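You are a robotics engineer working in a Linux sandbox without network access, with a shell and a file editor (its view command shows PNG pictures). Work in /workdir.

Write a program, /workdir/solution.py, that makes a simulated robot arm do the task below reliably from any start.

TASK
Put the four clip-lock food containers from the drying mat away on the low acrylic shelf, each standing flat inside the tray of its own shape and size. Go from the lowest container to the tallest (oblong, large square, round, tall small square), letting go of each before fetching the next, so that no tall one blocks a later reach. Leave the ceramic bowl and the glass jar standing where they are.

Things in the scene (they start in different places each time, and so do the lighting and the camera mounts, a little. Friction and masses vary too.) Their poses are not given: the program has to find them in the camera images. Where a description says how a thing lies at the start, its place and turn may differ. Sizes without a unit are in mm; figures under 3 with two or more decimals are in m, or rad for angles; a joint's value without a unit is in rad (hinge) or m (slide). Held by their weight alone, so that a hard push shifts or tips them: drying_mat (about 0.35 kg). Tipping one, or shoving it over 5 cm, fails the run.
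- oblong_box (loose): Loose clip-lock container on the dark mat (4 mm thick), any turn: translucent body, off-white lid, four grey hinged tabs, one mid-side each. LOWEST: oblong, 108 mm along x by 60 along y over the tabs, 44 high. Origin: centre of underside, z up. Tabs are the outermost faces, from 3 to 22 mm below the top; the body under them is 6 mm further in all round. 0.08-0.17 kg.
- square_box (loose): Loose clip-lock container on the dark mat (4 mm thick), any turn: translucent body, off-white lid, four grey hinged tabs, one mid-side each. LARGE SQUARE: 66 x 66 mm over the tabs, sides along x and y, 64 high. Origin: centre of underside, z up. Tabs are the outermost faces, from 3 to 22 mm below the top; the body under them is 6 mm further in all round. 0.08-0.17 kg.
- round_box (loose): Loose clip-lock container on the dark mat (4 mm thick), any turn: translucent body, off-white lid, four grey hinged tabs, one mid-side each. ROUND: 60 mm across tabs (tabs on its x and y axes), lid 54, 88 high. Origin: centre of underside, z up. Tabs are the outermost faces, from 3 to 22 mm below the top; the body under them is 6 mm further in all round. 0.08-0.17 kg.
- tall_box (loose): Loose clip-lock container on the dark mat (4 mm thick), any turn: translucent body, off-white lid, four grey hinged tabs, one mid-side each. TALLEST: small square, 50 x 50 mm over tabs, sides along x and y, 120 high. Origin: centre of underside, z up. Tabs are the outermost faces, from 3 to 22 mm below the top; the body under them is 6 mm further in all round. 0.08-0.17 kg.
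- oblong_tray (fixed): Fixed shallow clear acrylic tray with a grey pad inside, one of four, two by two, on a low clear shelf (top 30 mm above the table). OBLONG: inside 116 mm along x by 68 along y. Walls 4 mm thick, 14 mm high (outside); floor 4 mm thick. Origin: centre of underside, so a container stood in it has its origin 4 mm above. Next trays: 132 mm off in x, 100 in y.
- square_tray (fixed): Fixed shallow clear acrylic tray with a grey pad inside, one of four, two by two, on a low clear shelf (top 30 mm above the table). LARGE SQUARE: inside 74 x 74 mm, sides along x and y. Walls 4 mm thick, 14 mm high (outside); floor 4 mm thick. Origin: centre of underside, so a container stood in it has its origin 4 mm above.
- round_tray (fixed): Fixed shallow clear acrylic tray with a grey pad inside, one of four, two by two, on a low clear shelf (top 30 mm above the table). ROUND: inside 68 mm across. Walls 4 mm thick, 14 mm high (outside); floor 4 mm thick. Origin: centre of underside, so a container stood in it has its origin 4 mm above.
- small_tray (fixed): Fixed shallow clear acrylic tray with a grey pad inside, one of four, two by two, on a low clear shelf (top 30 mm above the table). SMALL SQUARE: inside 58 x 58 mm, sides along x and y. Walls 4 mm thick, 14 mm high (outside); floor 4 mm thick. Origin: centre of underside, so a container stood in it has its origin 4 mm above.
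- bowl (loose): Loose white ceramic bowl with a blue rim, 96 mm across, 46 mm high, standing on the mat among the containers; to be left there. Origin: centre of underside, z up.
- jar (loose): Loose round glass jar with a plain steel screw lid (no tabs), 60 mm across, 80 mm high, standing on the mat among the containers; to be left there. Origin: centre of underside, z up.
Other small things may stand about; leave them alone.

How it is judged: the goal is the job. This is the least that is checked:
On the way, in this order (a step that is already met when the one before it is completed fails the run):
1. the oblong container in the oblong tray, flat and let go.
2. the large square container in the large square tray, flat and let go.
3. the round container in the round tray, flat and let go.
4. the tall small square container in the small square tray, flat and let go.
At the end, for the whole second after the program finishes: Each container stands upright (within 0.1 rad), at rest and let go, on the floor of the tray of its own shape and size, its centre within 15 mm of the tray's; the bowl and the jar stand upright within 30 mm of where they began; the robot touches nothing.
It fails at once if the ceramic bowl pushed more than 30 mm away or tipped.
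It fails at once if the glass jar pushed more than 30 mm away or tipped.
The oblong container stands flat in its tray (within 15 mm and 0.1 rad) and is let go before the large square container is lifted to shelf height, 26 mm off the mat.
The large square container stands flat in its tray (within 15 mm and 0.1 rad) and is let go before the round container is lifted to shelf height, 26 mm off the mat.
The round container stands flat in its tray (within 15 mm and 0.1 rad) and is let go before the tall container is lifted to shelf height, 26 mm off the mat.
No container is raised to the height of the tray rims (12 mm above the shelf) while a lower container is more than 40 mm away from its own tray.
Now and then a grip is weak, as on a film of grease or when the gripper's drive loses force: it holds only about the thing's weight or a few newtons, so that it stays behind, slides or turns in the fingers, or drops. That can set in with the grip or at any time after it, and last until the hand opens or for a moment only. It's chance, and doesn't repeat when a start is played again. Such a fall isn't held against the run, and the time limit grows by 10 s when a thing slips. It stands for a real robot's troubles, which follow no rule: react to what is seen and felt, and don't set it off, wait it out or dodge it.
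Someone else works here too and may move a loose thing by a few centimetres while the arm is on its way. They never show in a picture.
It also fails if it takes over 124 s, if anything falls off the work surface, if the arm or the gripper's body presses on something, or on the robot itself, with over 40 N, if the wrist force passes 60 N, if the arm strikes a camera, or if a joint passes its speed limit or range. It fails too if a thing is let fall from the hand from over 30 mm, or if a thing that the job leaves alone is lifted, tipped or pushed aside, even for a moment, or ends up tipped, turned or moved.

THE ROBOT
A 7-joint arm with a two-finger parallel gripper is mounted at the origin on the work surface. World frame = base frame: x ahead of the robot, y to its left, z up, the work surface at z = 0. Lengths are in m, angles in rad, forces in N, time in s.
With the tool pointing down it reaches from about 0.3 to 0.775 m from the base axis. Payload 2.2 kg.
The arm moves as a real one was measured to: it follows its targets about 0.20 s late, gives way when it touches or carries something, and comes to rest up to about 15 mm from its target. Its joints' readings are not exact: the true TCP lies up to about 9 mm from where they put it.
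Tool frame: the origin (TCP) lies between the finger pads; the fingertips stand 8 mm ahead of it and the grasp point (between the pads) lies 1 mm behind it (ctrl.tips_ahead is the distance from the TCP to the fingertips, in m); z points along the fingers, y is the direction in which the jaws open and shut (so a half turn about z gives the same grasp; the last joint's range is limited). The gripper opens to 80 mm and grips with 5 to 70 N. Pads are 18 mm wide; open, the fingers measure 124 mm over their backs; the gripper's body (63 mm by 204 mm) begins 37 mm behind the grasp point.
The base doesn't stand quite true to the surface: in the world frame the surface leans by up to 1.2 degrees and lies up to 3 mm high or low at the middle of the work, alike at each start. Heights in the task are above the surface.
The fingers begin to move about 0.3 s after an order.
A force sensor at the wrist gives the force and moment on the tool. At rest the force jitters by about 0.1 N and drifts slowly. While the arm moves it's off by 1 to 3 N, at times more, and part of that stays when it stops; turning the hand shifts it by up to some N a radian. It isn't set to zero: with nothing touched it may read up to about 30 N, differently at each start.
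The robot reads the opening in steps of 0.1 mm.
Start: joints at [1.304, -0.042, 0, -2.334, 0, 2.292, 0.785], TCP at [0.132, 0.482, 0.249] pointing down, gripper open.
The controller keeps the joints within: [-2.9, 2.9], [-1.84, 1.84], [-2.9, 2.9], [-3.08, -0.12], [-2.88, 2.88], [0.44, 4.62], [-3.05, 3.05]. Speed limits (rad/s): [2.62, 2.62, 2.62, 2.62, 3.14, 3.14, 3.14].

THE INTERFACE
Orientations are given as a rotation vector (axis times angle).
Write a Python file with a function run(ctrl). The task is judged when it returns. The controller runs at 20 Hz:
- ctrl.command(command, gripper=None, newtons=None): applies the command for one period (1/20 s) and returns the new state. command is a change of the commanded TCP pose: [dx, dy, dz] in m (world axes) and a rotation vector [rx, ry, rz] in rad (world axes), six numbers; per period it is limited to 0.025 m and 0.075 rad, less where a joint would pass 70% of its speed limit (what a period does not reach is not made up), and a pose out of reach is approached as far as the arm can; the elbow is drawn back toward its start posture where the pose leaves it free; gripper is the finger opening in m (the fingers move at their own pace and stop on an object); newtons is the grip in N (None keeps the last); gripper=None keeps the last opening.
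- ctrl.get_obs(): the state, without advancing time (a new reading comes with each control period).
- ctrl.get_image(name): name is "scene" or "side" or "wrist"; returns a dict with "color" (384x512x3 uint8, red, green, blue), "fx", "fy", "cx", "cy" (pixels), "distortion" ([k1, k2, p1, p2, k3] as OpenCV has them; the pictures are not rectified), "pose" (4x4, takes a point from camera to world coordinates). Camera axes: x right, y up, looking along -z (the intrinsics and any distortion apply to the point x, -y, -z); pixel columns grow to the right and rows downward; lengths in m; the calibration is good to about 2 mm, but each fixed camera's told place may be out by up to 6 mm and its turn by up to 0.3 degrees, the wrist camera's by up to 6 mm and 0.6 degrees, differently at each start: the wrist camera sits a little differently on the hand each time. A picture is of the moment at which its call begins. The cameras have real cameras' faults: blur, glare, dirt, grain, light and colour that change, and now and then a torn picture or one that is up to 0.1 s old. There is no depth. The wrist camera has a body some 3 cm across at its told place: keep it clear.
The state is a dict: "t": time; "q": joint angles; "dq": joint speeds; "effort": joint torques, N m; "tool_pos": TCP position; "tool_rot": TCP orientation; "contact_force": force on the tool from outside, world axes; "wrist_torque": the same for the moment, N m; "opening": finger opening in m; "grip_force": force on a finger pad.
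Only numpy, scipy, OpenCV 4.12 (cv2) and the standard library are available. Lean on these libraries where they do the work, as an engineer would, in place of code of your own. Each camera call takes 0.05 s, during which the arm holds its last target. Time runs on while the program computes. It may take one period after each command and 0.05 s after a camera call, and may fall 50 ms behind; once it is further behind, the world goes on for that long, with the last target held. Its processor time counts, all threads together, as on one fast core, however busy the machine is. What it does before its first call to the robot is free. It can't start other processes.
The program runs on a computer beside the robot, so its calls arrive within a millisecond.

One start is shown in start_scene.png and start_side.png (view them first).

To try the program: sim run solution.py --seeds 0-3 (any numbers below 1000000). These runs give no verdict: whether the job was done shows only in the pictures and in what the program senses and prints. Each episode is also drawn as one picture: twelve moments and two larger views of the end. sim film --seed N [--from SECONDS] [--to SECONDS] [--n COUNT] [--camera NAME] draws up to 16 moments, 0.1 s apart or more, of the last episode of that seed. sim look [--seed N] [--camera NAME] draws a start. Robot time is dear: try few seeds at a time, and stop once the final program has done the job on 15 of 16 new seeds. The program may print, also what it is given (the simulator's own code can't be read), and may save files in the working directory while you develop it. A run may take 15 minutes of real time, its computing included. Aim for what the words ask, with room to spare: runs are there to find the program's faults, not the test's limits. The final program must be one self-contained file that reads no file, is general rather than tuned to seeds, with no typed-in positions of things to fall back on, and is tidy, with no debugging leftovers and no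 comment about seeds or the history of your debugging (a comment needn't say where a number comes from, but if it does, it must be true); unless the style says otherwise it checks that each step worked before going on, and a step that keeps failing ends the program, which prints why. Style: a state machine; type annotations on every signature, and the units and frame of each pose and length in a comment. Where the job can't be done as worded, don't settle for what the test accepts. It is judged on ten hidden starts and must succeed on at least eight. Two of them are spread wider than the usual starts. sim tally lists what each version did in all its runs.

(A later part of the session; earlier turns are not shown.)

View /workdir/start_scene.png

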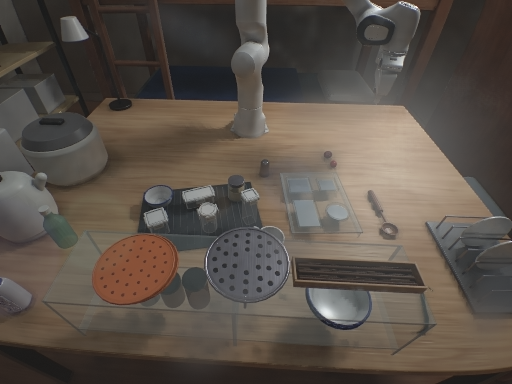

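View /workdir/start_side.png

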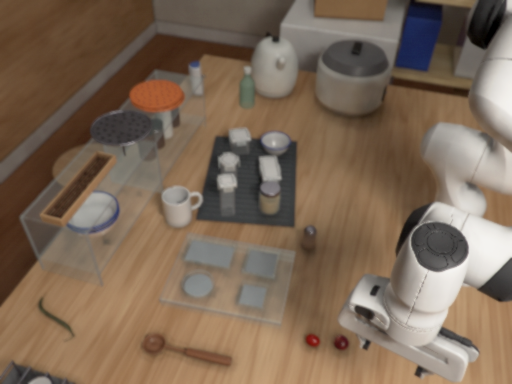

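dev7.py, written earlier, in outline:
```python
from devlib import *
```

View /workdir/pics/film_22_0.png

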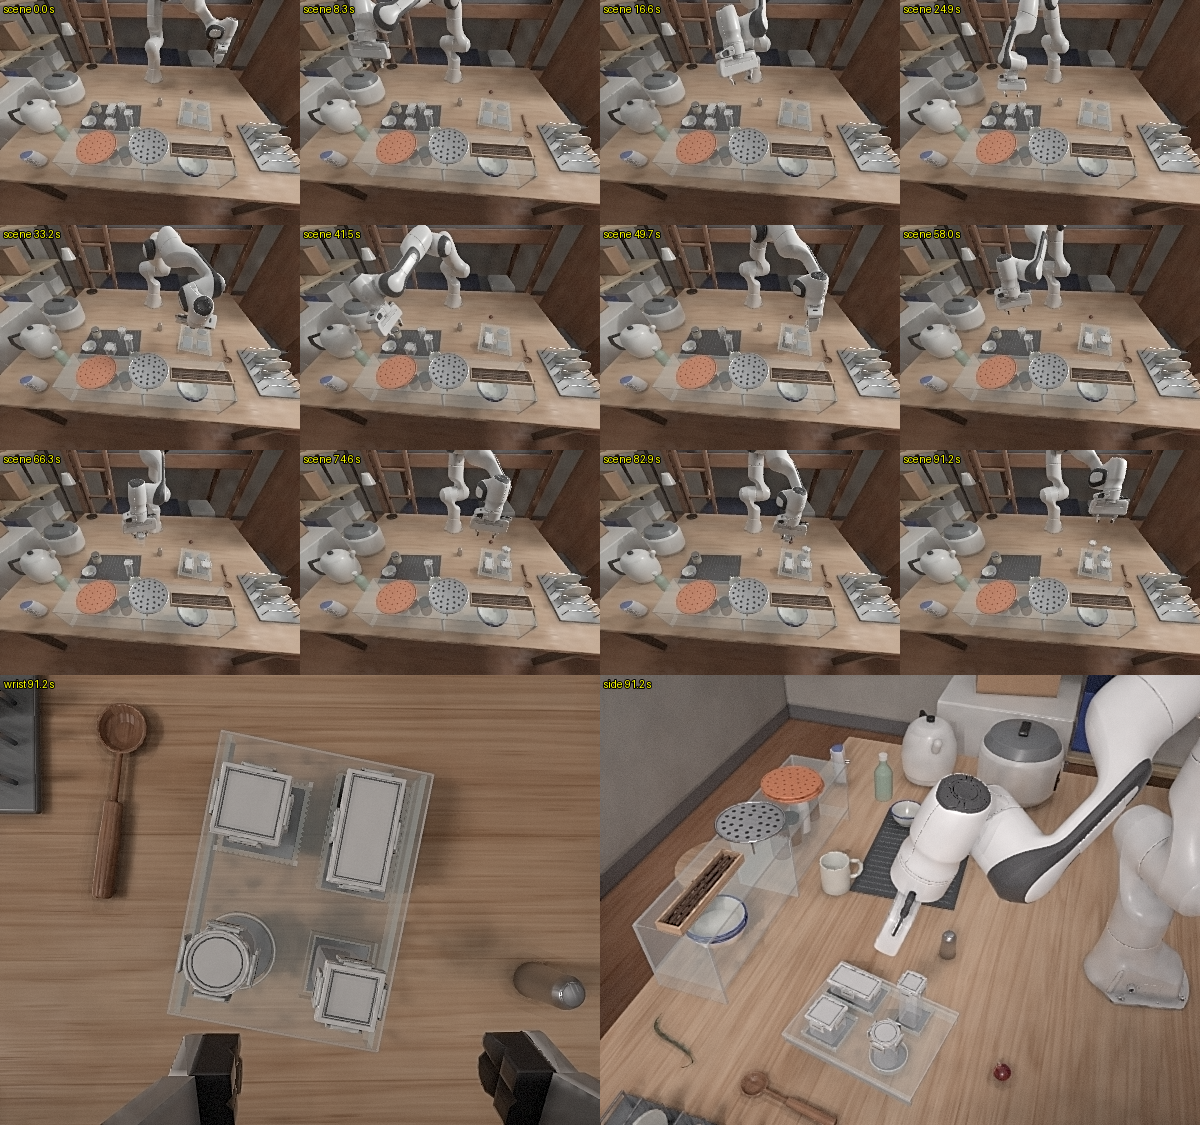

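```bash
cd /workdir && cat > dev23.py <<'E'
import pickle,sys,numpy as np
for s in sys.argv[1:]:
    L=pickle.load(open(f'data/run_{s}.pk','rb'))
    prev=None;out=[]
    for n,h,tr,st in L['steps']:
        if n in('take','put_back') or (n=='carry' and len(out)<22):
            if n=='take' and prev!='take':
                if out: print(s,' '.join(out))
                out=[f"t{st['t']:.1f}"]
            out.append(f"{st['grip_force']:.0f}")
        prev=n
    print(s,' '.join(out))
    g=np.array([st['grip_force'] for n,h,tr,st in L['steps'] if n in('carry','set_down')]); print('  carry min/max',g.min(),g.max())
E
python3 dev23.py 0 1 2 3 20 21; sim tally
```

```text
0 t27.2 0 0 0 0 0 0 0 0 0 0 45 45 45 45 45 45 45 45 45 45 45
0 t45.2 0 0 0 0 0 0 0 0 0 45 45 45 45 45 45 45 45 45 45 45 45
0 t61.6 0 0 0 0 0 0 0 0 0 0 45 45 45 6 6 6 6 6 6 6 6 6 6 6 6 6 6 6 6 6 0 0 0 0 0 0 0 0
0 t63.7 0 0 0 0 0 0 0 0 0 0 45 45 45 45 45 45 45 45 45 45 45
0 t79.8 0 0 0 0 0 0 0 0 0 0 45 45 45 45 45 45 45 45 45 45 45
  carry min/max 6.278920769691467 45.00016629695892
1 t21.5 0 0 0 0 0 0 0 0 0 0 45 45 45 45 45 45 45 45 45 45 45
1 t37.0 0 0 0 0 0 0 0 0 0 45 45 45 45 45 45 45 45 45 45 45 45
1 t52.5 0 0 0 0 0 0 0 0 0 0 45 45 45 45 45 45 45 45 45 45 45
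1 t67.5 0 0 0 0 0 0 0 0 0 0 45 45 45 45 45 45 45 45 45 45 45
  carry min/max 44.96302127838135 44.99499320983887
2 t20.9 0 0 0 0 0 0 0 0 0 0 45 45 45 45 45 45 45 45 45 45 45
2 t39.5 0 0 0 0 0 0 0 0 0 45 45 45 29 29 29 29 29 29 29 29 29
2 t55.4 0 0 0 0 0 0 0 0 0 0 45 45 45 5 5 5 5 5 5 5 5 5 5 5
2 t63.9 0 0 0 0 0 0 0 0 0 0 45 45 45 45 45 45 45 45 45 45 45
2 t80.0 0 0 0 0 0 0 0 0 0 0 45 45 45 45 45 45 45 45 45 45 45
  carry min/max 4.559700563549995 70.00083804130554
3 t20.2 0 0 0 0 0 0 0 0 0 0 45 45 45 45 45 45 45 45 45 45 45
3 t34.3 0 0 0 0 0 0 0 0 0 45 45 45 45 45 45 45 45 45 45 45 45
3 t49.4 0 0 0 0 0 0 0 0 0 0 45 45 45 2 2 2 2 2 2 2 2 2 2 2
3 t57.8 0 0 0 0 0 0 0 0 0 0 45 45 45 45 45 45 45 45 45 45 45
3 t72.1 0 0 0 0 0 0 0 0 0 0 45 45 45 45 45 45 45 45 45 45 45
3 t84.8 0 0 0 0 0 0 0 0 0 0 45 45 45 45 45 45 45 45 45 45 45
  carry min/max 2.485230937600136 45.00088334083557
20 t22.6 0 0 0 0 0 0 0 0 0 0 45 45 45 45 45 45 45 45 45 45 45
20 t39.5 0 0 0 0 0 0 0 0 0 45 45 45 45 45 45 45 45 45 45 45 45
20 t56.4 0 0 0 0 0 0 0 0 0 0 45 45 45 45 45 45 45 45 45 45 45
20 t70.0 0 0 0 0 0 0 0 0 0 0 45 45 45 45 45 45 45 45 45 45 45
  carry min/max 11.454570293426514 45.067089200019836
21 t20.4 0 0 0 0 0 0 0 0 0 0 45 45 45 45 45 45 45 45 45 45 45
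21 t35.1 0 0 0 0 0 0 0 0 0 45 45 45 45 45 45 45 45 45 45 45 45
21 t50.9 0 0 0 0 0 0 0 0 0 0 45 45 45 45 45 45 45 45 45 45 45
21 t67.9 0 0 0 0 0 0 0 0 0 0 45 45 45 45 45 45 45 45 45 45 45
  carry min/max 44.98026430606842 45.01189827919006
versions 1-5: 10 runs
version 6, tmp/dev_0.py: 1 runs, on seeds 0; peak wrist force 2 N, highest fall 0 mm, largest shift of a thing to be left alone 0 mm
version 7, tmp/dev_1.py: 1 runs, on seeds 1; peak wrist force 2 N, highest fall 0 mm, largest shift of a thing to be left alone 0 mm
version 8, tmp/dev_2.py: 1 runs, on seeds 2; peak wrist force 9 N, highest fall 0 mm, largest shift of a thing to be left alone 0 mm
version 9, tmp/dev_9.py: 1 runs, on seeds 9; peak wrist force 6 N, highest fall 0 mm, largest shift of a thing to be left alone 0 mm
version 10, tmp/dev_0.py: 1 runs, on seeds 0; peak wrist force 2 N, highest fall 0 mm, largest shift of a thing to be left alone 0 mm
version 11, tmp/dev_1.py: 1 runs, on seeds 1; peak wrist force 5 N, highest fall 10 mm, largest shift of a thing to be left alone 0 mm
version 12, tmp/dev_2.py: 1 runs, on seeds 2; peak wrist force 6 N, highest fall 0 mm, largest shift of a thing to be left alone 0 mm
version 13, tmp/dev_3.py: 1 runs, on seeds 3; peak wrist force 5 N, highest fall 0 mm, largest shift of a thing to be left alone 0 mm
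version 14, tmp/dev_1.py: 1 runs, on seeds 1; peak wrist force 7 N, highest fall 0 mm, largest shift of a thing to be left alone 0 mm
version 15, tmp/dev_20.py: 1 runs, on seeds 20; peak wrist force 6 N, highest fall 0 mm, largest shift of a thing to be left alone 0 mm
version 16, tmp/dev_21.py: 1 runs, on seeds 21; peak wrist force 6 N, highest fall 0 mm, largest shift of a thing to be left alone 0 mm
version 17, tmp/dev_0.py: 1 runs, on seeds 0; peak wrist force 6 N, highest fall 0 mm, largest shift of a thing to be left alone 0 mm
The program as it stands hasn't run.
```

```bash
cd /workdir && cat > dev24.py <<'E'
import pickle,sys,numpy as np
np.set_printoptions(precision=1,suppress=True,linewidth=200)
s=sys.argv[1];t0,t1=map(float,sys.argv[2:4]) if len(sys.argv)>2 else (0,0)
L=pickle.load(open(f'data/run_{s}.pk','rb'))
for n,h,tr,st in L['steps']:
    if (t0<=st['t']<=t1) or (not t1 and n in('carry','set_down') and st['grip_force']<40): print(n,f"{st['t']:.2f} g{st['grip_force']:.1f} o{st['opening']*1e3:.1f}",np.array(st['tool_pos'])*1e3,np.array(st['contact_force']))
for n,t,name,r,held,seen in L['held']:
    if t0<=t<=t1: print(n,round(t,2),name,None if r is None else (r[:3,3]*1e3,round(float(np.arctan2(r[0,2],-r[2,2])),3)))
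E
python3 dev24.py 20; python3 dev24.py 2 | awk 'NR%6==1'
```

```text
set_down 60.55 g11.5 o59.9 [451.8 174.  129.1] [12.3 -3.2  1.1]
carry 23.49 g11.2 o59.9 [522.1 -96.7 132.5] [ -0.5  -3.7 -14.9]
carry 40.60 g28.9 o65.9 [ 374.1 -400.5   55.2] [ -0.2  -4.3 -16.6]
carry 40.95 g28.9 o65.9 [ 379.7 -403.4  119.6] [  0.5  -3.6 -15.9]
carry 41.35 g28.9 o65.9 [ 384.8 -393.8  180.9] [ -0.1  -3.9 -14.4]
carry 41.70 g28.9 o65.9 [ 402.8 -345.   176. ] [ -0.1  -4.9 -15.3]
carry 42.10 g28.9 o65.9 [ 449.4 -243.7  177.1] [ -1.4  -2.3 -15.6]
carry 42.45 g28.9 o65.9 [ 492.3 -137.2  178.8] [ -1.7  -4.9 -14.5]
carry 42.85 g28.9 o65.9 [533.5 -13.9 184.6] [ -0.2  -2.7 -15. ]
carry 43.20 g28.9 o65.9 [565.3  73.9 187.8] [ -0.6  -3.6 -13.8]
carry 43.60 g28.9 o65.9 [593.6 138.3 187.1] [ -0.4  -3.4 -15.2]
carry 43.95 g28.9 o65.9 [602.  150.9 169.9] [  0.8  -4.6 -15.1]
carry 44.35 g28.9 o65.9 [601.1 150.  114.4] [ -0.3  -3.3 -16.4]
carry 44.70 g28.9 o65.9 [605.1 151.  112.6] [ -0.2  -3.3 -15.4]
set_down 45.20 g28.9 o65.9 [607.7 151.3 112.9] [ -0.8  -3.8 -14.8]
set_down 45.50 g28.9 o65.9 [607.7 152.6 107.7] [ -1.   -3.9 -16.1]
set_down 45.80 g28.9 o65.9 [609.2 151.8 106. ] [ -0.9  -3.7 -15.2]
set_down 46.10 g28.9 o65.9 [608.6 152.5  96.3] [ -0.6  -3.4 -14.8]
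set_down 46.40 g28.9 o65.9 [609.9 152.1  87. ] [ -0.8  -3.6 -15.2]
set_down 46.70 g28.9 o65.9 [611.1 152.4  84.5] [ -0.4  -3.5 -15.5]
Traceback (most recent call last):
  File "/workdir/dev24.py", line 7, in <module>
    for n,t,name,r,held,seen in L['held']:
        ^^^^^^^^^^^^^^^^^^^^
ValueError: not enough values to unpack (expected 6, got 5)
```

```bash
cd /workdir && python3 dev24.py 20 60.3 61.5; python3 dev24.py 2 23.2 24.2 2>&1 | head -22; sed -n 1,60p dev22.py
```

```text
set_down 60.30 g45.0 o59.7 [450.6 174.6 130.5] [12.3 -3.1  0.7]
set_down 60.35 g45.0 o59.7 [450.8 174.4 130. ] [12.2 -3.   1.1]
set_down 60.40 g45.0 o59.7 [451.  174.1 129.8] [12.4 -3.1  0.8]
set_down 60.45 g45.0 o59.7 [451.4 174.  129.6] [12.2 -3.3  1.1]
set_down 60.50 g45.0 o59.7 [451.7 173.9 129.4] [12.1 -3.4  0.9]
set_down 60.55 g11.5 o59.9 [451.8 174.  129.1] [12.3 -3.2  1.1]
set_down 60.60 g45.1 o59.8 [451.9 174.3 128.5] [12.  -3.4  0.7]
set_down 60.65 g45.0 o59.8 [451.9 174.5 127.5] [12.4 -2.8  1.8]
set_down 60.70 g45.0 o59.8 [451.8 174.8 126.1] [12.7 -3.2  1.6]
set_down 60.75 g45.0 o59.8 [451.7 175.  124.4] [13.  -2.4  1.8]
set_down 60.80 g45.0 o59.8 [451.6 175.2 122.5] [12.  -2.5  2. ]
set_down 60.85 g45.0 o59.8 [451.6 175.2 120.5] [12.3 -2.5  1.9]
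set_down 60.90 g45.0 o59.8 [451.5 175.1 118.4] [12.5 -2.9  1.3]
set_down 60.95 g45.0 o59.8 [451.5 175.  116.4] [12.1 -2.7  1.4]
set_down 61.00 g45.0 o59.8 [451.5 174.9 114.6] [ 8.2 -4.  10.7]
set_down 61.05 g45.0 o59.8 [452.6 175.1 114.6] [12.3 -3.   2.3]
set_down 61.10 g45.0 o59.8 [453.1 175.2 114.5] [11.8 -3.6  5.6]
set_down 61.15 g45.0 o59.8 [453.6 175.4 114.4] [11.7 -3.1  5.8]
set_down 61.20 g45.0 o59.8 [453.9 175.6 114.3] [11.6 -3.4  7.8]
set_down 61.25 g45.0 o59.8 [454.2 175.8 114.3] [11.7 -3.3  6.4]
set_down 61.30 g45.0 o59.8 [454.5 175.9 114.5] [12.4 -2.8  2.2]
set_down 61.35 g45.0 o59.8 [454.5 175.9 114.5] [12.1 -2.9  1.8]
set_down 61.40 g45.0 o59.8 [454.5 175.9 114.5] [12.3 -2.7  2.2]
release 61.45 g45.0 o59.8 [454.5 175.8 114.5] [12.4 -2.8  2.3]
release 61.50 g45.0 o59.8 [454.5 175.8 114.5] [12.2 -2.7  2.6]
carry 23.24 g45.0 o59.7 [ 522.3 -118.3  132. ] [ -0.4  -4.3 -16.1]
carry 23.29 g45.0 o59.7 [ 522.4 -114.8  132.1] [ -1.7  -4.3 -15.2]
carry 23.34 g45.0 o59.7 [ 522.3 -111.2  132.3] [ -0.4  -4.6 -15. ]
carry 23.39 g45.0 o59.7 [ 522.3 -107.   132.4] [ -0.5  -3.1 -15.5]
carry 23.49 g11.2 o59.9 [522.1 -96.7 132.5] [ -0.5  -3.7 -14.9]
carry 23.54 g70.0 o59.5 [522.1 -92.  132.7] [ -0.5  -3.5 -15.3]
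carry 23.59 g70.0 o59.5 [521.9 -87.3 132.8] [  0.8  -4.3 -14.3]
carry 23.64 g70.0 o59.5 [521.7 -81.9 132.9] [ -0.6  -4.6 -15. ]
carry 23.74 g70.0 o59.5 [521.4 -69.3 132.9] [  0.8  -2.8 -15. ]
carry 23.79 g70.0 o59.5 [521.3 -63.6 133.1] [ -0.2  -3.8 -13.7]
carry 23.84 g70.0 o59.5 [521.2 -58.1 133.2] [ -0.3  -5.3 -14.7]
carry 23.89 g70.0 o59.5 [520.7 -52.  133.2] [ -0.4  -3.9 -15.2]
carry 23.99 g70.0 o59.5 [518.9 -37.8 132.9] [ -1.6  -4.2 -15.7]
carry 24.04 g70.0 o59.5 [518.1 -31.4 132.9] [ -0.5  -5.1 -16.2]
carry 24.09 g70.0 o59.5 [517.1 -25.4 132.9] [ -0.3  -4.  -15.7]
carry 24.14 g70.0 o59.5 [515.7 -18.8 132.7] [  0.7  -3.2 -14.5]
Traceback (most recent call last):
  File "/workdir/dev24.py", line 7, in <module>
    for n,t,name,r,held,seen in L['held']:
        ^^^^^^^^^^^^^^^^^^^^
ValueError: not enough values to unpack (expected 6, got 5)
from dev7 import *
src=open('dev18.py').read();exec(src[src.index('def layout'):src.index('for i in range')].replace('return th','return th,M'))
rng=np.random.default_rng(1);ob=S.CONTAINERS[0];out=[];T=[]
for i in range(200):
    th,M=layout(.022);sl=rng.permutation(np.array([[-1,-1],[-1,1],[1,-1],[1,1]])*S.TRAY_PITCH/2)
    mat=S.apply(M,np.array([[-1,-1,0],[1,-1,0],[1,1,0],[-1,1,0]])*[.13,.185,0])[:,:2].astype('f4')
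    sc=S.Scene(th,S.Shelf(S.make_pose((rng.uniform(.43,.6),rng.uniform(.17,.35),.034),rng.uniform(-.3,.3)),dict(zip(S.CONTAINERS,sl))),mat)
    n=0;rooms=[]
    for sh in S.CONTAINERS:
        while True:
            t=time.process_time();p=S.plan_grasp(sc,th[sh],h1,q1)
            r=S.plan_room(sc,th[sh],h1,q1) if (p is None or p.room<S.SNUG) and n<4 else None;T.append(time.process_time()-t)
            if not r: break
            n+=1;r[0].pose[:2,3]+=r[2]
        rooms.append(p.room if p else -1);th[sh]=S.Thing(sh,sc.shelf.tray(sh)@S.make_pose((0,0,sh.height)))
    out.append((n,min(rooms)))
out=np.array(out);print('shifts',np.bincount(out[:,0].astype(int)),'fail',(out[:,1]<0).sum(),'snug',((out[:,1]>0)&(out[:,1]<.006)).sum(),'tmax',max(T))
```

```bash
cd /workdir && sed -n '/def layout/,/for i in range/p' dev18.py; cat > dev25.py <<'E'
from dev7 import *
import pickle,glob,itertools
from scipy.spatial import cKDTree
for f in sorted(glob.glob('data/run_*.pk')):
    L=pickle.load(open(f,'rb'))
    if 'scene0' not in L: continue
    sh={s.name:s for s in (*S.CONTAINERS,S.BOWL,S.JAR)}
    th=[(sh[n],p) for n,p in L['scene0'][0]]
    o=[S.apply(p,S.outline(s.half,s.is_round,.002)[0])[:,:2] for s,p in th]
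    g=sorted((round(1e3*cKDTree(o[i]).query(o[j])[0].min()),round(1e3*S.gap(th[i][1],th[j][1])),th[i][0].name[:3]+'-'+th[j][0].name[:3]) for i,j in itertools.combinations(range(len(th)),2))
    print(f,g[:5])
E
python3 dev25.py
```

```text
def layout(gapmin):
    M=S.make_pose((rng.uniform(.46,.57),rng.uniform(-.32,-.15),0),rng.uniform(-.35,.35))
    while True:
        th={};C=[]
        for sh in (S.BOWL,*S.CONTAINERS,S.JAR):
            for k in range(60):
                p=M@S.make_pose((rng.uniform(-.095,.095),rng.uniform(-.155,.155),sh.height),rng.uniform(0,6.28));t=S.Thing(sh,p);c=S.thing_cloud(t);c=c[c[:,2]>sh.height-.005,:2]
                l=np.abs(S.apply(np.linalg.inv(M),np.c_[c,0*c[:,0]]))
                if l[:,0].max()<.135 and l[:,1].max()<.19 and all(np.linalg.norm(c[:,None]-d,axis=2).min()>gapmin for d in C): th[sh]=t;C.append(c);break
            else: break
        if len(th)==6: return th
for i in range(int(sys.argv[2])):
[ 0.4811 -0.0868 -0.403  -2.22   -0.0997  2.4972  0.9277]
data/run_0.pk [(25, 85, 'rou-obl'), (46, 106, 'obl-jar'), (48, 126, 'bow-jar'), (50, 145, 'lar-obl'), (54, 120, 'tal-lar')]
data/run_1.pk [(24, 89, 'tal-jar'), (24, 130, 'obl-bow'), (34, 112, 'lar-obl'), (62, 140, 'bow-jar'), (73, 151, 'rou-bow')]
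data/run_2.pk [(30, 132, 'obl-bow'), (31, 105, 'rou-lar'), (42, 106, 'lar-jar'), (46, 110, 'tal-rou'), (54, 131, 'bow-jar')]
data/run_20.pk [(20, 87, 'tal-obl'), (21, 86, 'tal-lar'), (26, 128, 'obl-bow'), (42, 102, 'rou-jar'), (49, 122, 'tal-bow')]
data/run_21.pk [(28, 118, 'tal-obl'), (36, 119, 'lar-obl'), (36, 138, 'obl-bow'), (41, 97, 'tal-rou'), (48, 126, 'rou-bow')]
data/run_3.pk [(34, 101, 'rou-lar'), (46, 136, 'tal-obl'), (47, 125, 'rou-bow'), (53, 114, 'tal-rou'), (54, 132, 'bow-jar')]
data/run_6.pk [(27, 89, 'tal-obl'), (28, 92, 'rou-lar'), (32, 114, 'tal-bow'), (33, 122, 'obl-jar'), (42, 102, 'rou-jar')]
data/run_9.pk [(21, 83, 'tal-rou'), (25, 90, 'tal-lar'), (44, 134, 'obl-jar'), (44, 136, 'rou-obl'), (47, 125, 'bow-jar')]
```

```bash
cd /workdir && cp -r parts parts_aside && cat > dev22.py <<'E'
from dev7 import *
src=open('dev18.py').read();exec(src[src.index('def layout'):src.index('for i in range')].replace('return th','return th,M'))
rng=np.random.default_rng(1);out=[];T=[];bad=[];G=[]
for i in range(200):
    th,M=layout(.022);sl=rng.permutation(np.array([[-1,-1],[-1,1],[1,-1],[1,1]])*S.TRAY_PITCH/2)
    mat=S.apply(M,np.array([[-1,-1,0],[1,-1,0],[1,1,0],[-1,1,0]])*[.13,.185,0])[:,:2].astype('f4')
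    sh0=S.Shelf(S.make_pose((rng.uniform(.43,.6),rng.uniform(.17,.35),.034),rng.uniform(-.3,.3)),dict(zip(S.CONTAINERS,sl)))
    sc=S.Scene(th,sh0,mat) if 'mat' in S.Scene.__dataclass_fields__ else S.Scene(th,sh0)
    rooms=[];th0=dict(th)
    for sh in S.CONTAINERS:
        t=time.process_time();p=S.plan_grasp(sc,th[sh],h1,q1);T.append(time.process_time()-t)
        if p is None or p.room<.005: bad.append((i,sh,dict(th),sh0,p))
        rooms.append(p.room if p else -1);th[sh]=S.Thing(sh,sc.shelf.tray(sh)@S.make_pose((0,0,sh.height)))
    out.append(rooms)
out=np.array(out);print('fail',(out<0).sum(0),'<4',((out>0)&(out<.004)).sum(0),'<6',((out>0)&(out<.006)).sum(0),'<10',((out>0)&(out<.01)).sum(0),'tmax',max(T))
im=np.full((5*260,6*260,3),255,'u1')
for k,(i,sh,th,s0,p) in enumerate([b for b in bad if b[4] is None][:30]):
    c=th[sh].pose[:2,3];o=np.array([k%6*260+130,k//6*260+130])
    for s,t in th.items():
        q=(S.apply(t.pose,S.outline(s.half,s.is_round,.004)[0])[:,:2]-c)
        if np.abs(q).max()<.24:
            px=(q[:,::-1]*-550+o).astype('i4');cv2.polylines(im,[cv2.convexHull(px)],True,(0,0,255) if s is sh else (0,0,0));cv2.putText(im,str(int(s.height*1000)),tuple((px.mean(0)-[12,-4]).astype(int).tolist()),0,.4,(200,0,0))
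    cv2.putText(im,f'{i} {c.round(2)}',tuple((o-[125,115]).tolist()),0,.4,(0,100,0))
cv2.imwrite('m.png',im)
E
python3 dev22.py
```

View /workdir/m.png

```text
[ 0.4811 -0.0868 -0.403  -2.22   -0.0997  2.4972  0.9277]
fail [34  1  1  0] <4 [13  0  0  0] <6 [24  1  0  0] <10 [56 10  0  0] tmax 0.054976400999997566
```

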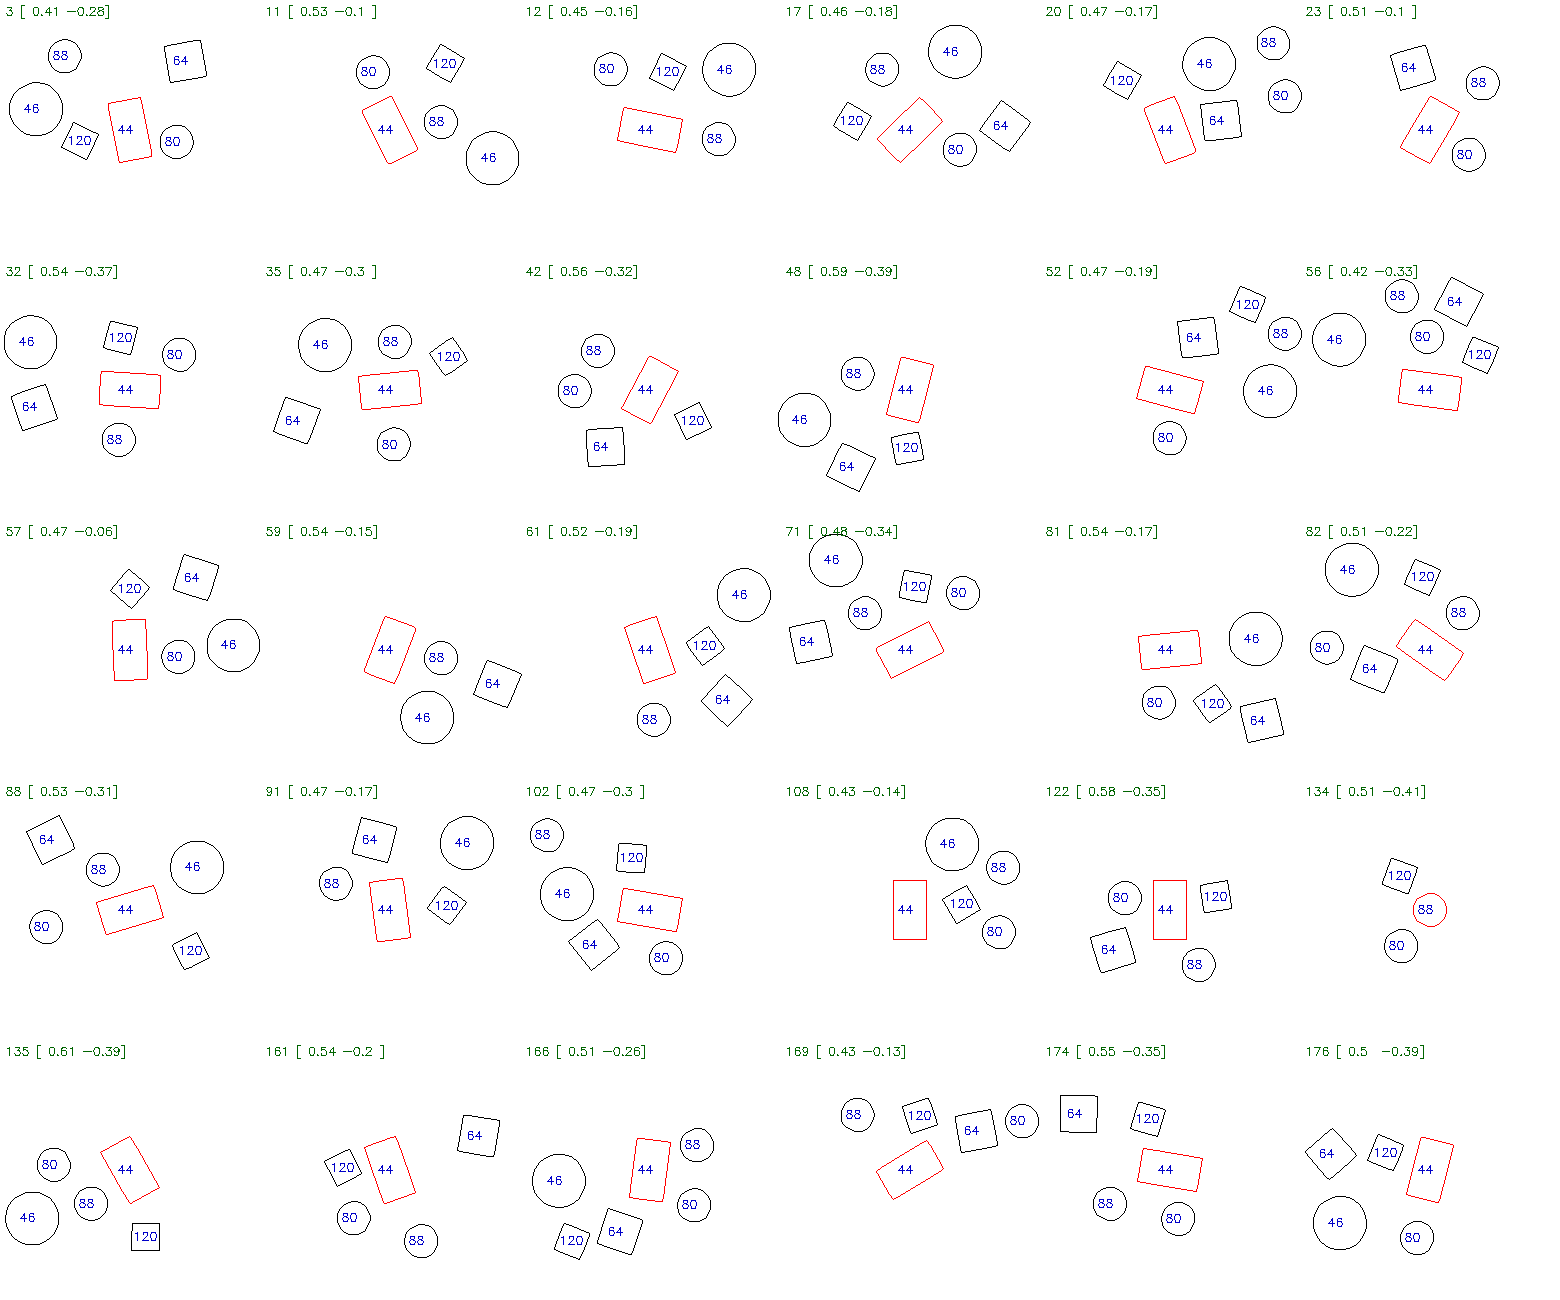

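```bash
cd /workdir && cat > dev26.py <<'E'
from dev7 import *
import itertools
src=open('dev18.py').read();exec(src[src.index('def layout'):src.index('for i in range')].replace('return th','return th,M'))
rng=np.random.default_rng(1);LAY=[]
for i in range(200):
    th,M=layout(.022);sl=rng.permutation(np.array([[-1,-1],[-1,1],[1,-1],[1,1]])*S.TRAY_PITCH/2)
    LAY.append((th,S.Shelf(S.make_pose((rng.uniform(.43,.6),rng.uniform(.17,.35),.034),rng.uniform(-.3,.3)),dict(zip(S.CONTAINERS,sl)))))
ob=S.CONTAINERS[0]
def stats(tag):
    r=[]
    for th,s0 in LAY:
        p=S.plan_grasp(S.Scene(th,s0,None) if 'mat' in S.Scene.__dataclass_fields__ else S.Scene(th,s0),th[ob],h1,q1);r.append(p.room if p else -1)
    r=np.array(r);print(tag,'fail',(r<0).sum(),'<6',(r<.006).sum(),'<10',(r<.01).sum());return r
if __name__=='__main__':
    stats('base')
    ja,fc,go,BB=S.joints_after,S.forearm_clearance,S.grasp_options,list(S.BODY_BOXES)
    def opts(leans):
        def g(shape):
            for gr,c in go(shape):
                if gr.lean==0:
                    for l in leans: yield S.replace(gr,lean=l),c+1.2*abs(l)+(l<0)
        return g
    for taper in (0,1):
        if taper: S.BODY_BOXES[:]=[np.array([[-0.022,-0.103,-0.130],[0.022,0.103,-0.038]]),np.array([[-0.032,-0.05,-0.130],[0.032,0.05,-0.06]]),*BB[1:]]
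        for ik in (1,0):
            S.joints_after,S.forearm_clearance=(ja,fc) if ik else (lambda j,a,b:j,lambda j,c:1)
            for leans in ((0,.2,.35,.5,.65,.8),(0,.2,.35,.5,.65,.8,.95,1.1),(-.65,-.5,-.35,-.2,0,.2,.35,.5,.65,.8,.95,1.1)):
                S.grasp_options=opts(leans);stats(f'taper{taper} ik{ik} {leans[0]}..{leans[-1]}')
E
python3 dev26.py; sim look --seed 0 --camera side
```

```text
[ 0.4811 -0.0868 -0.403  -2.22   -0.0997  2.4972  0.9277]
base fail 34 <6 58 <10 90
taper0 ik1 0..0.8 fail 34 <6 58 <10 90
taper0 ik1 0..1.1 fail 33 <6 58 <10 90
taper0 ik1 -0.65..1.1 fail 29 <6 51 <10 82
taper0 ik0 0..0.8 fail 19 <6 43 <10 71
taper0 ik0 0..1.1 fail 17 <6 38 <10 68
taper0 ik0 -0.65..1.1 fail 17 <6 38 <10 68
taper1 ik1 0..0.8 fail 20 <6 44 <10 62
taper1 ik1 0..1.1 fail 20 <6 44 <10 62
taper1 ik1 -0.65..1.1 fail 20 <6 41 <10 59
taper1 ik0 0..0.8 fail 12 <6 30 <10 52
taper1 ik0 0..1.1 fail 11 <6 26 <10 50
taper1 ik0 -0.65..1.1 fail 11 <6 26 <10 50
picture: /workdir/pics/look_32.png
```

```bash
cd /workdir && cat > dev27.py <<'E'
from dev26 import *
import collections
if len(sys.argv)>1:
    BB=list(S.BODY_BOXES);S.BODY_BOXES[:]=[np.array([[-0.022,-0.103,-0.130],[0.022,0.103,-0.038]]),np.array([[-0.032,-0.05,-0.130],[0.032,0.05,-0.06]]),*BB[1:]]
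r=stats('base')
def mk(th,s0): return S.Scene(th,s0,None)
res=[]
for i in np.where(r<.005)[0]:
    th,s0=LAY[i];sc=mk(th,s0);t=th[ob];cloud=sc.cloud(without=ob);cloud=cloud[np.linalg.norm(cloud[:,:2]-t.pose[:2,3],axis=1)<.35];found=[]
    own=S.apply(t.pose,np.vstack([S.outline(ob.half,False,.002)[0]-[0,0,z] for z in (0,.004,.008,.012,.016,.02)]))
    for k in range(4):
        a=S.yaw_of(t.pose)+k*np.pi/2;d=np.array([np.cos(a),np.sin(a),0,0,0]);n=np.array([-np.sin(a),np.cos(a),0,0,0])
        L=None
        for l in np.arange(.02,.1,.015):
            p=t.pose.copy();p[:2,3]+=l*d[:2];t2=S.Thing(ob,p)
            if S.cKDTree(cloud[:,:2]).query(S.thing_cloud(t2)[:,:2])[0].min()<.008: break
            pl=S.plan_grasp(mk({**th,ob:t2},s0),t2,h1,q1)
            if pl and pl.room>.008: L=l;break
        if L is None: continue
        for hd,lean,op,off in itertools.product(range(4),(0,.2,.35,.5,.65),(0,.03,.06),(0,-.012,.012)):
            if hd%2 and (op>0): continue
            if k%2==0 and op>.04: continue
            h=np.r_[t.pose[:3,3]-[0,0,.004+.008*lean],S.nearest_turn(a+hd*np.pi/2,0),lean]+off*n
            ds=np.arange(ob.half[k%2],.13,.002);c=S.clearance(h-ds[:,None]*d,S.finger_boxes(op),own);j=np.where(c<.005)[0].max()+1;h=h-ds[j]*d
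            hs=h+np.linspace(0,L+.005,5)[:,None]*d
            room=min(S.clearance(hs,S.BODY_BOXES,cloud).min(),S.clearance(hs,S.finger_boxes(op),cloud).min()+.002)
            if room>.006 and S.clearance(h[None],S.BODY_BOXES,own)[0]>.004 and S.joints_after(q1,h1,h) is not None: found.append((k%2,hd,lean,op,off,round(room*1e3),L))
    res.append((r[i],found));print(i,round(r[i]*1e3),len(found),sorted({(f[0],f[1]) for f in found}),max(found,key=lambda f:f[5]) if found else '')
print('unsolved none',sum(a<0 and not f for a,f in res),'unsolved snug',sum(a>0 and not f for a,f in res))
E
python3 dev27.py; python3 dev27.py t | tail -1
```

View /workdir/pics/look_32.png

```text
[ 0.4811 -0.0868 -0.403  -2.22   -0.0997  2.4972  0.9277]
base fail 34 <6 58 <10 90
3 -1000 5 [(0, 1), (0, 3)] (0, 3, 0, 0, 0.012, 18, np.float64(0.05))
11 -1000 0 [] 
12 -1000 0 [] 
15 2 0 [] 
17 -1000 0 [] 
19 3 23 [(0, 1), (0, 3)] (0, 1, 0, 0, 0.012, 40, np.float64(0.02))
20 -1000 0 [] 
23 -1000 0 [] 
32 -1000 2 [(0, 3)] (0, 3, 0.35, 0, 0, 7, np.float64(0.05))
35 -1000 0 [] 
37 4 0 [] 
40 4 20 [(0, 1), (0, 3)] (0, 1, 0.35, 0, -0.012, 40, np.float64(0.06500000000000002))
42 -1000 0 [] 
48 -1000 0 [] 
52 -1000 37 [(0, 0), (0, 1), (0, 3)] (0, 3, 0.2, 0, 0, 28, np.float64(0.02))
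56 -1000 0 [] 
57 -1000 0 [] 
59 -1000 34 [(0, 1), (0, 3)] (0, 1, 0.35, 0, -0.012, 40, np.float64(0.09500000000000001))
61 -1000 0 [] 
71 -1000 0 [] 
81 -1000 4 [(0, 3)] (0, 3, 0, 0, 0, 11, np.float64(0.05))
82 -1000 4 [(0, 3)] (0, 3, 0, 0, 0, 23, np.float64(0.02))
85 2 0 [] 
88 -1000 0 [] 
91 -1000 0 [] 
96 3 0 [] 
102 -1000 3 [(0, 3)] (0, 3, 0, 0, -0.012, 8, np.float64(0.05))
108 -1000 9 [(0, 1), (0, 3)] (0, 3, 0, 0, -0.012, 29, np.float64(0.02))
112 3 31 [(0, 1), (0, 3)] (0, 3, 0.5, 0, 0.012, 40, np.float64(0.02))
122 -1000 0 [] 
125 3 14 [(0, 1), (0, 3)] (0, 1, 0.65, 0, -0.012, 40, np.float64(0.06500000000000002))
126 5 22 [(1, 0), (1, 1)] (1, 1, 0, 0, 0.012, 30, np.float64(0.02))
128 5 0 [] 
129 4 23 [(0, 1), (0, 3)] (0, 1, 0, 0, 0.012, 36, np.float64(0.02))
135 -1000 0 [] 
138 3 0 [] 
146 3 10 [(0, 1), (0, 3), (1, 2)] (0, 1, 0, 0, 0, 14, np.float64(0.08000000000000002))
151 2 9 [(0, 1), (0, 3)] (0, 1, 0, 0, 0.012, 14, np.float64(0.08000000000000002))
154 4 0 [] 
158 4 18 [(1, 0), (1, 2)] (1, 0, 0, 0, 0.012, 11, np.float64(0.02))
161 -1000 0 [] 
166 -1000 0 [] 
169 -1000 0 [] 
171 4 0 [] 
174 -1000 2 [(0, 3)] (0, 3, 0, 0, 0, 14, np.float64(0.05))
176 -1000 0 [] 
178 4 5 [(0, 1), (0, 3)] (0, 1, 0, 0, -0.012, 14, np.float64(0.035))
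180 -1000 18 [(0, 1), (0, 3)] (0, 1, 0, 0, 0.012, 40, np.float64(0.05))
181 -1000 1 [(0, 3)] (0, 3, 0, 0, 0.012, 12, np.float64(0.06500000000000002))
187 -1000 0 [] 
191 3 0 [] 
198 -1000 0 [] 
199 -1000 0 [] 
unsolved none 23 unsolved snug 9
unsolved none 9 unsolved snug 4
```

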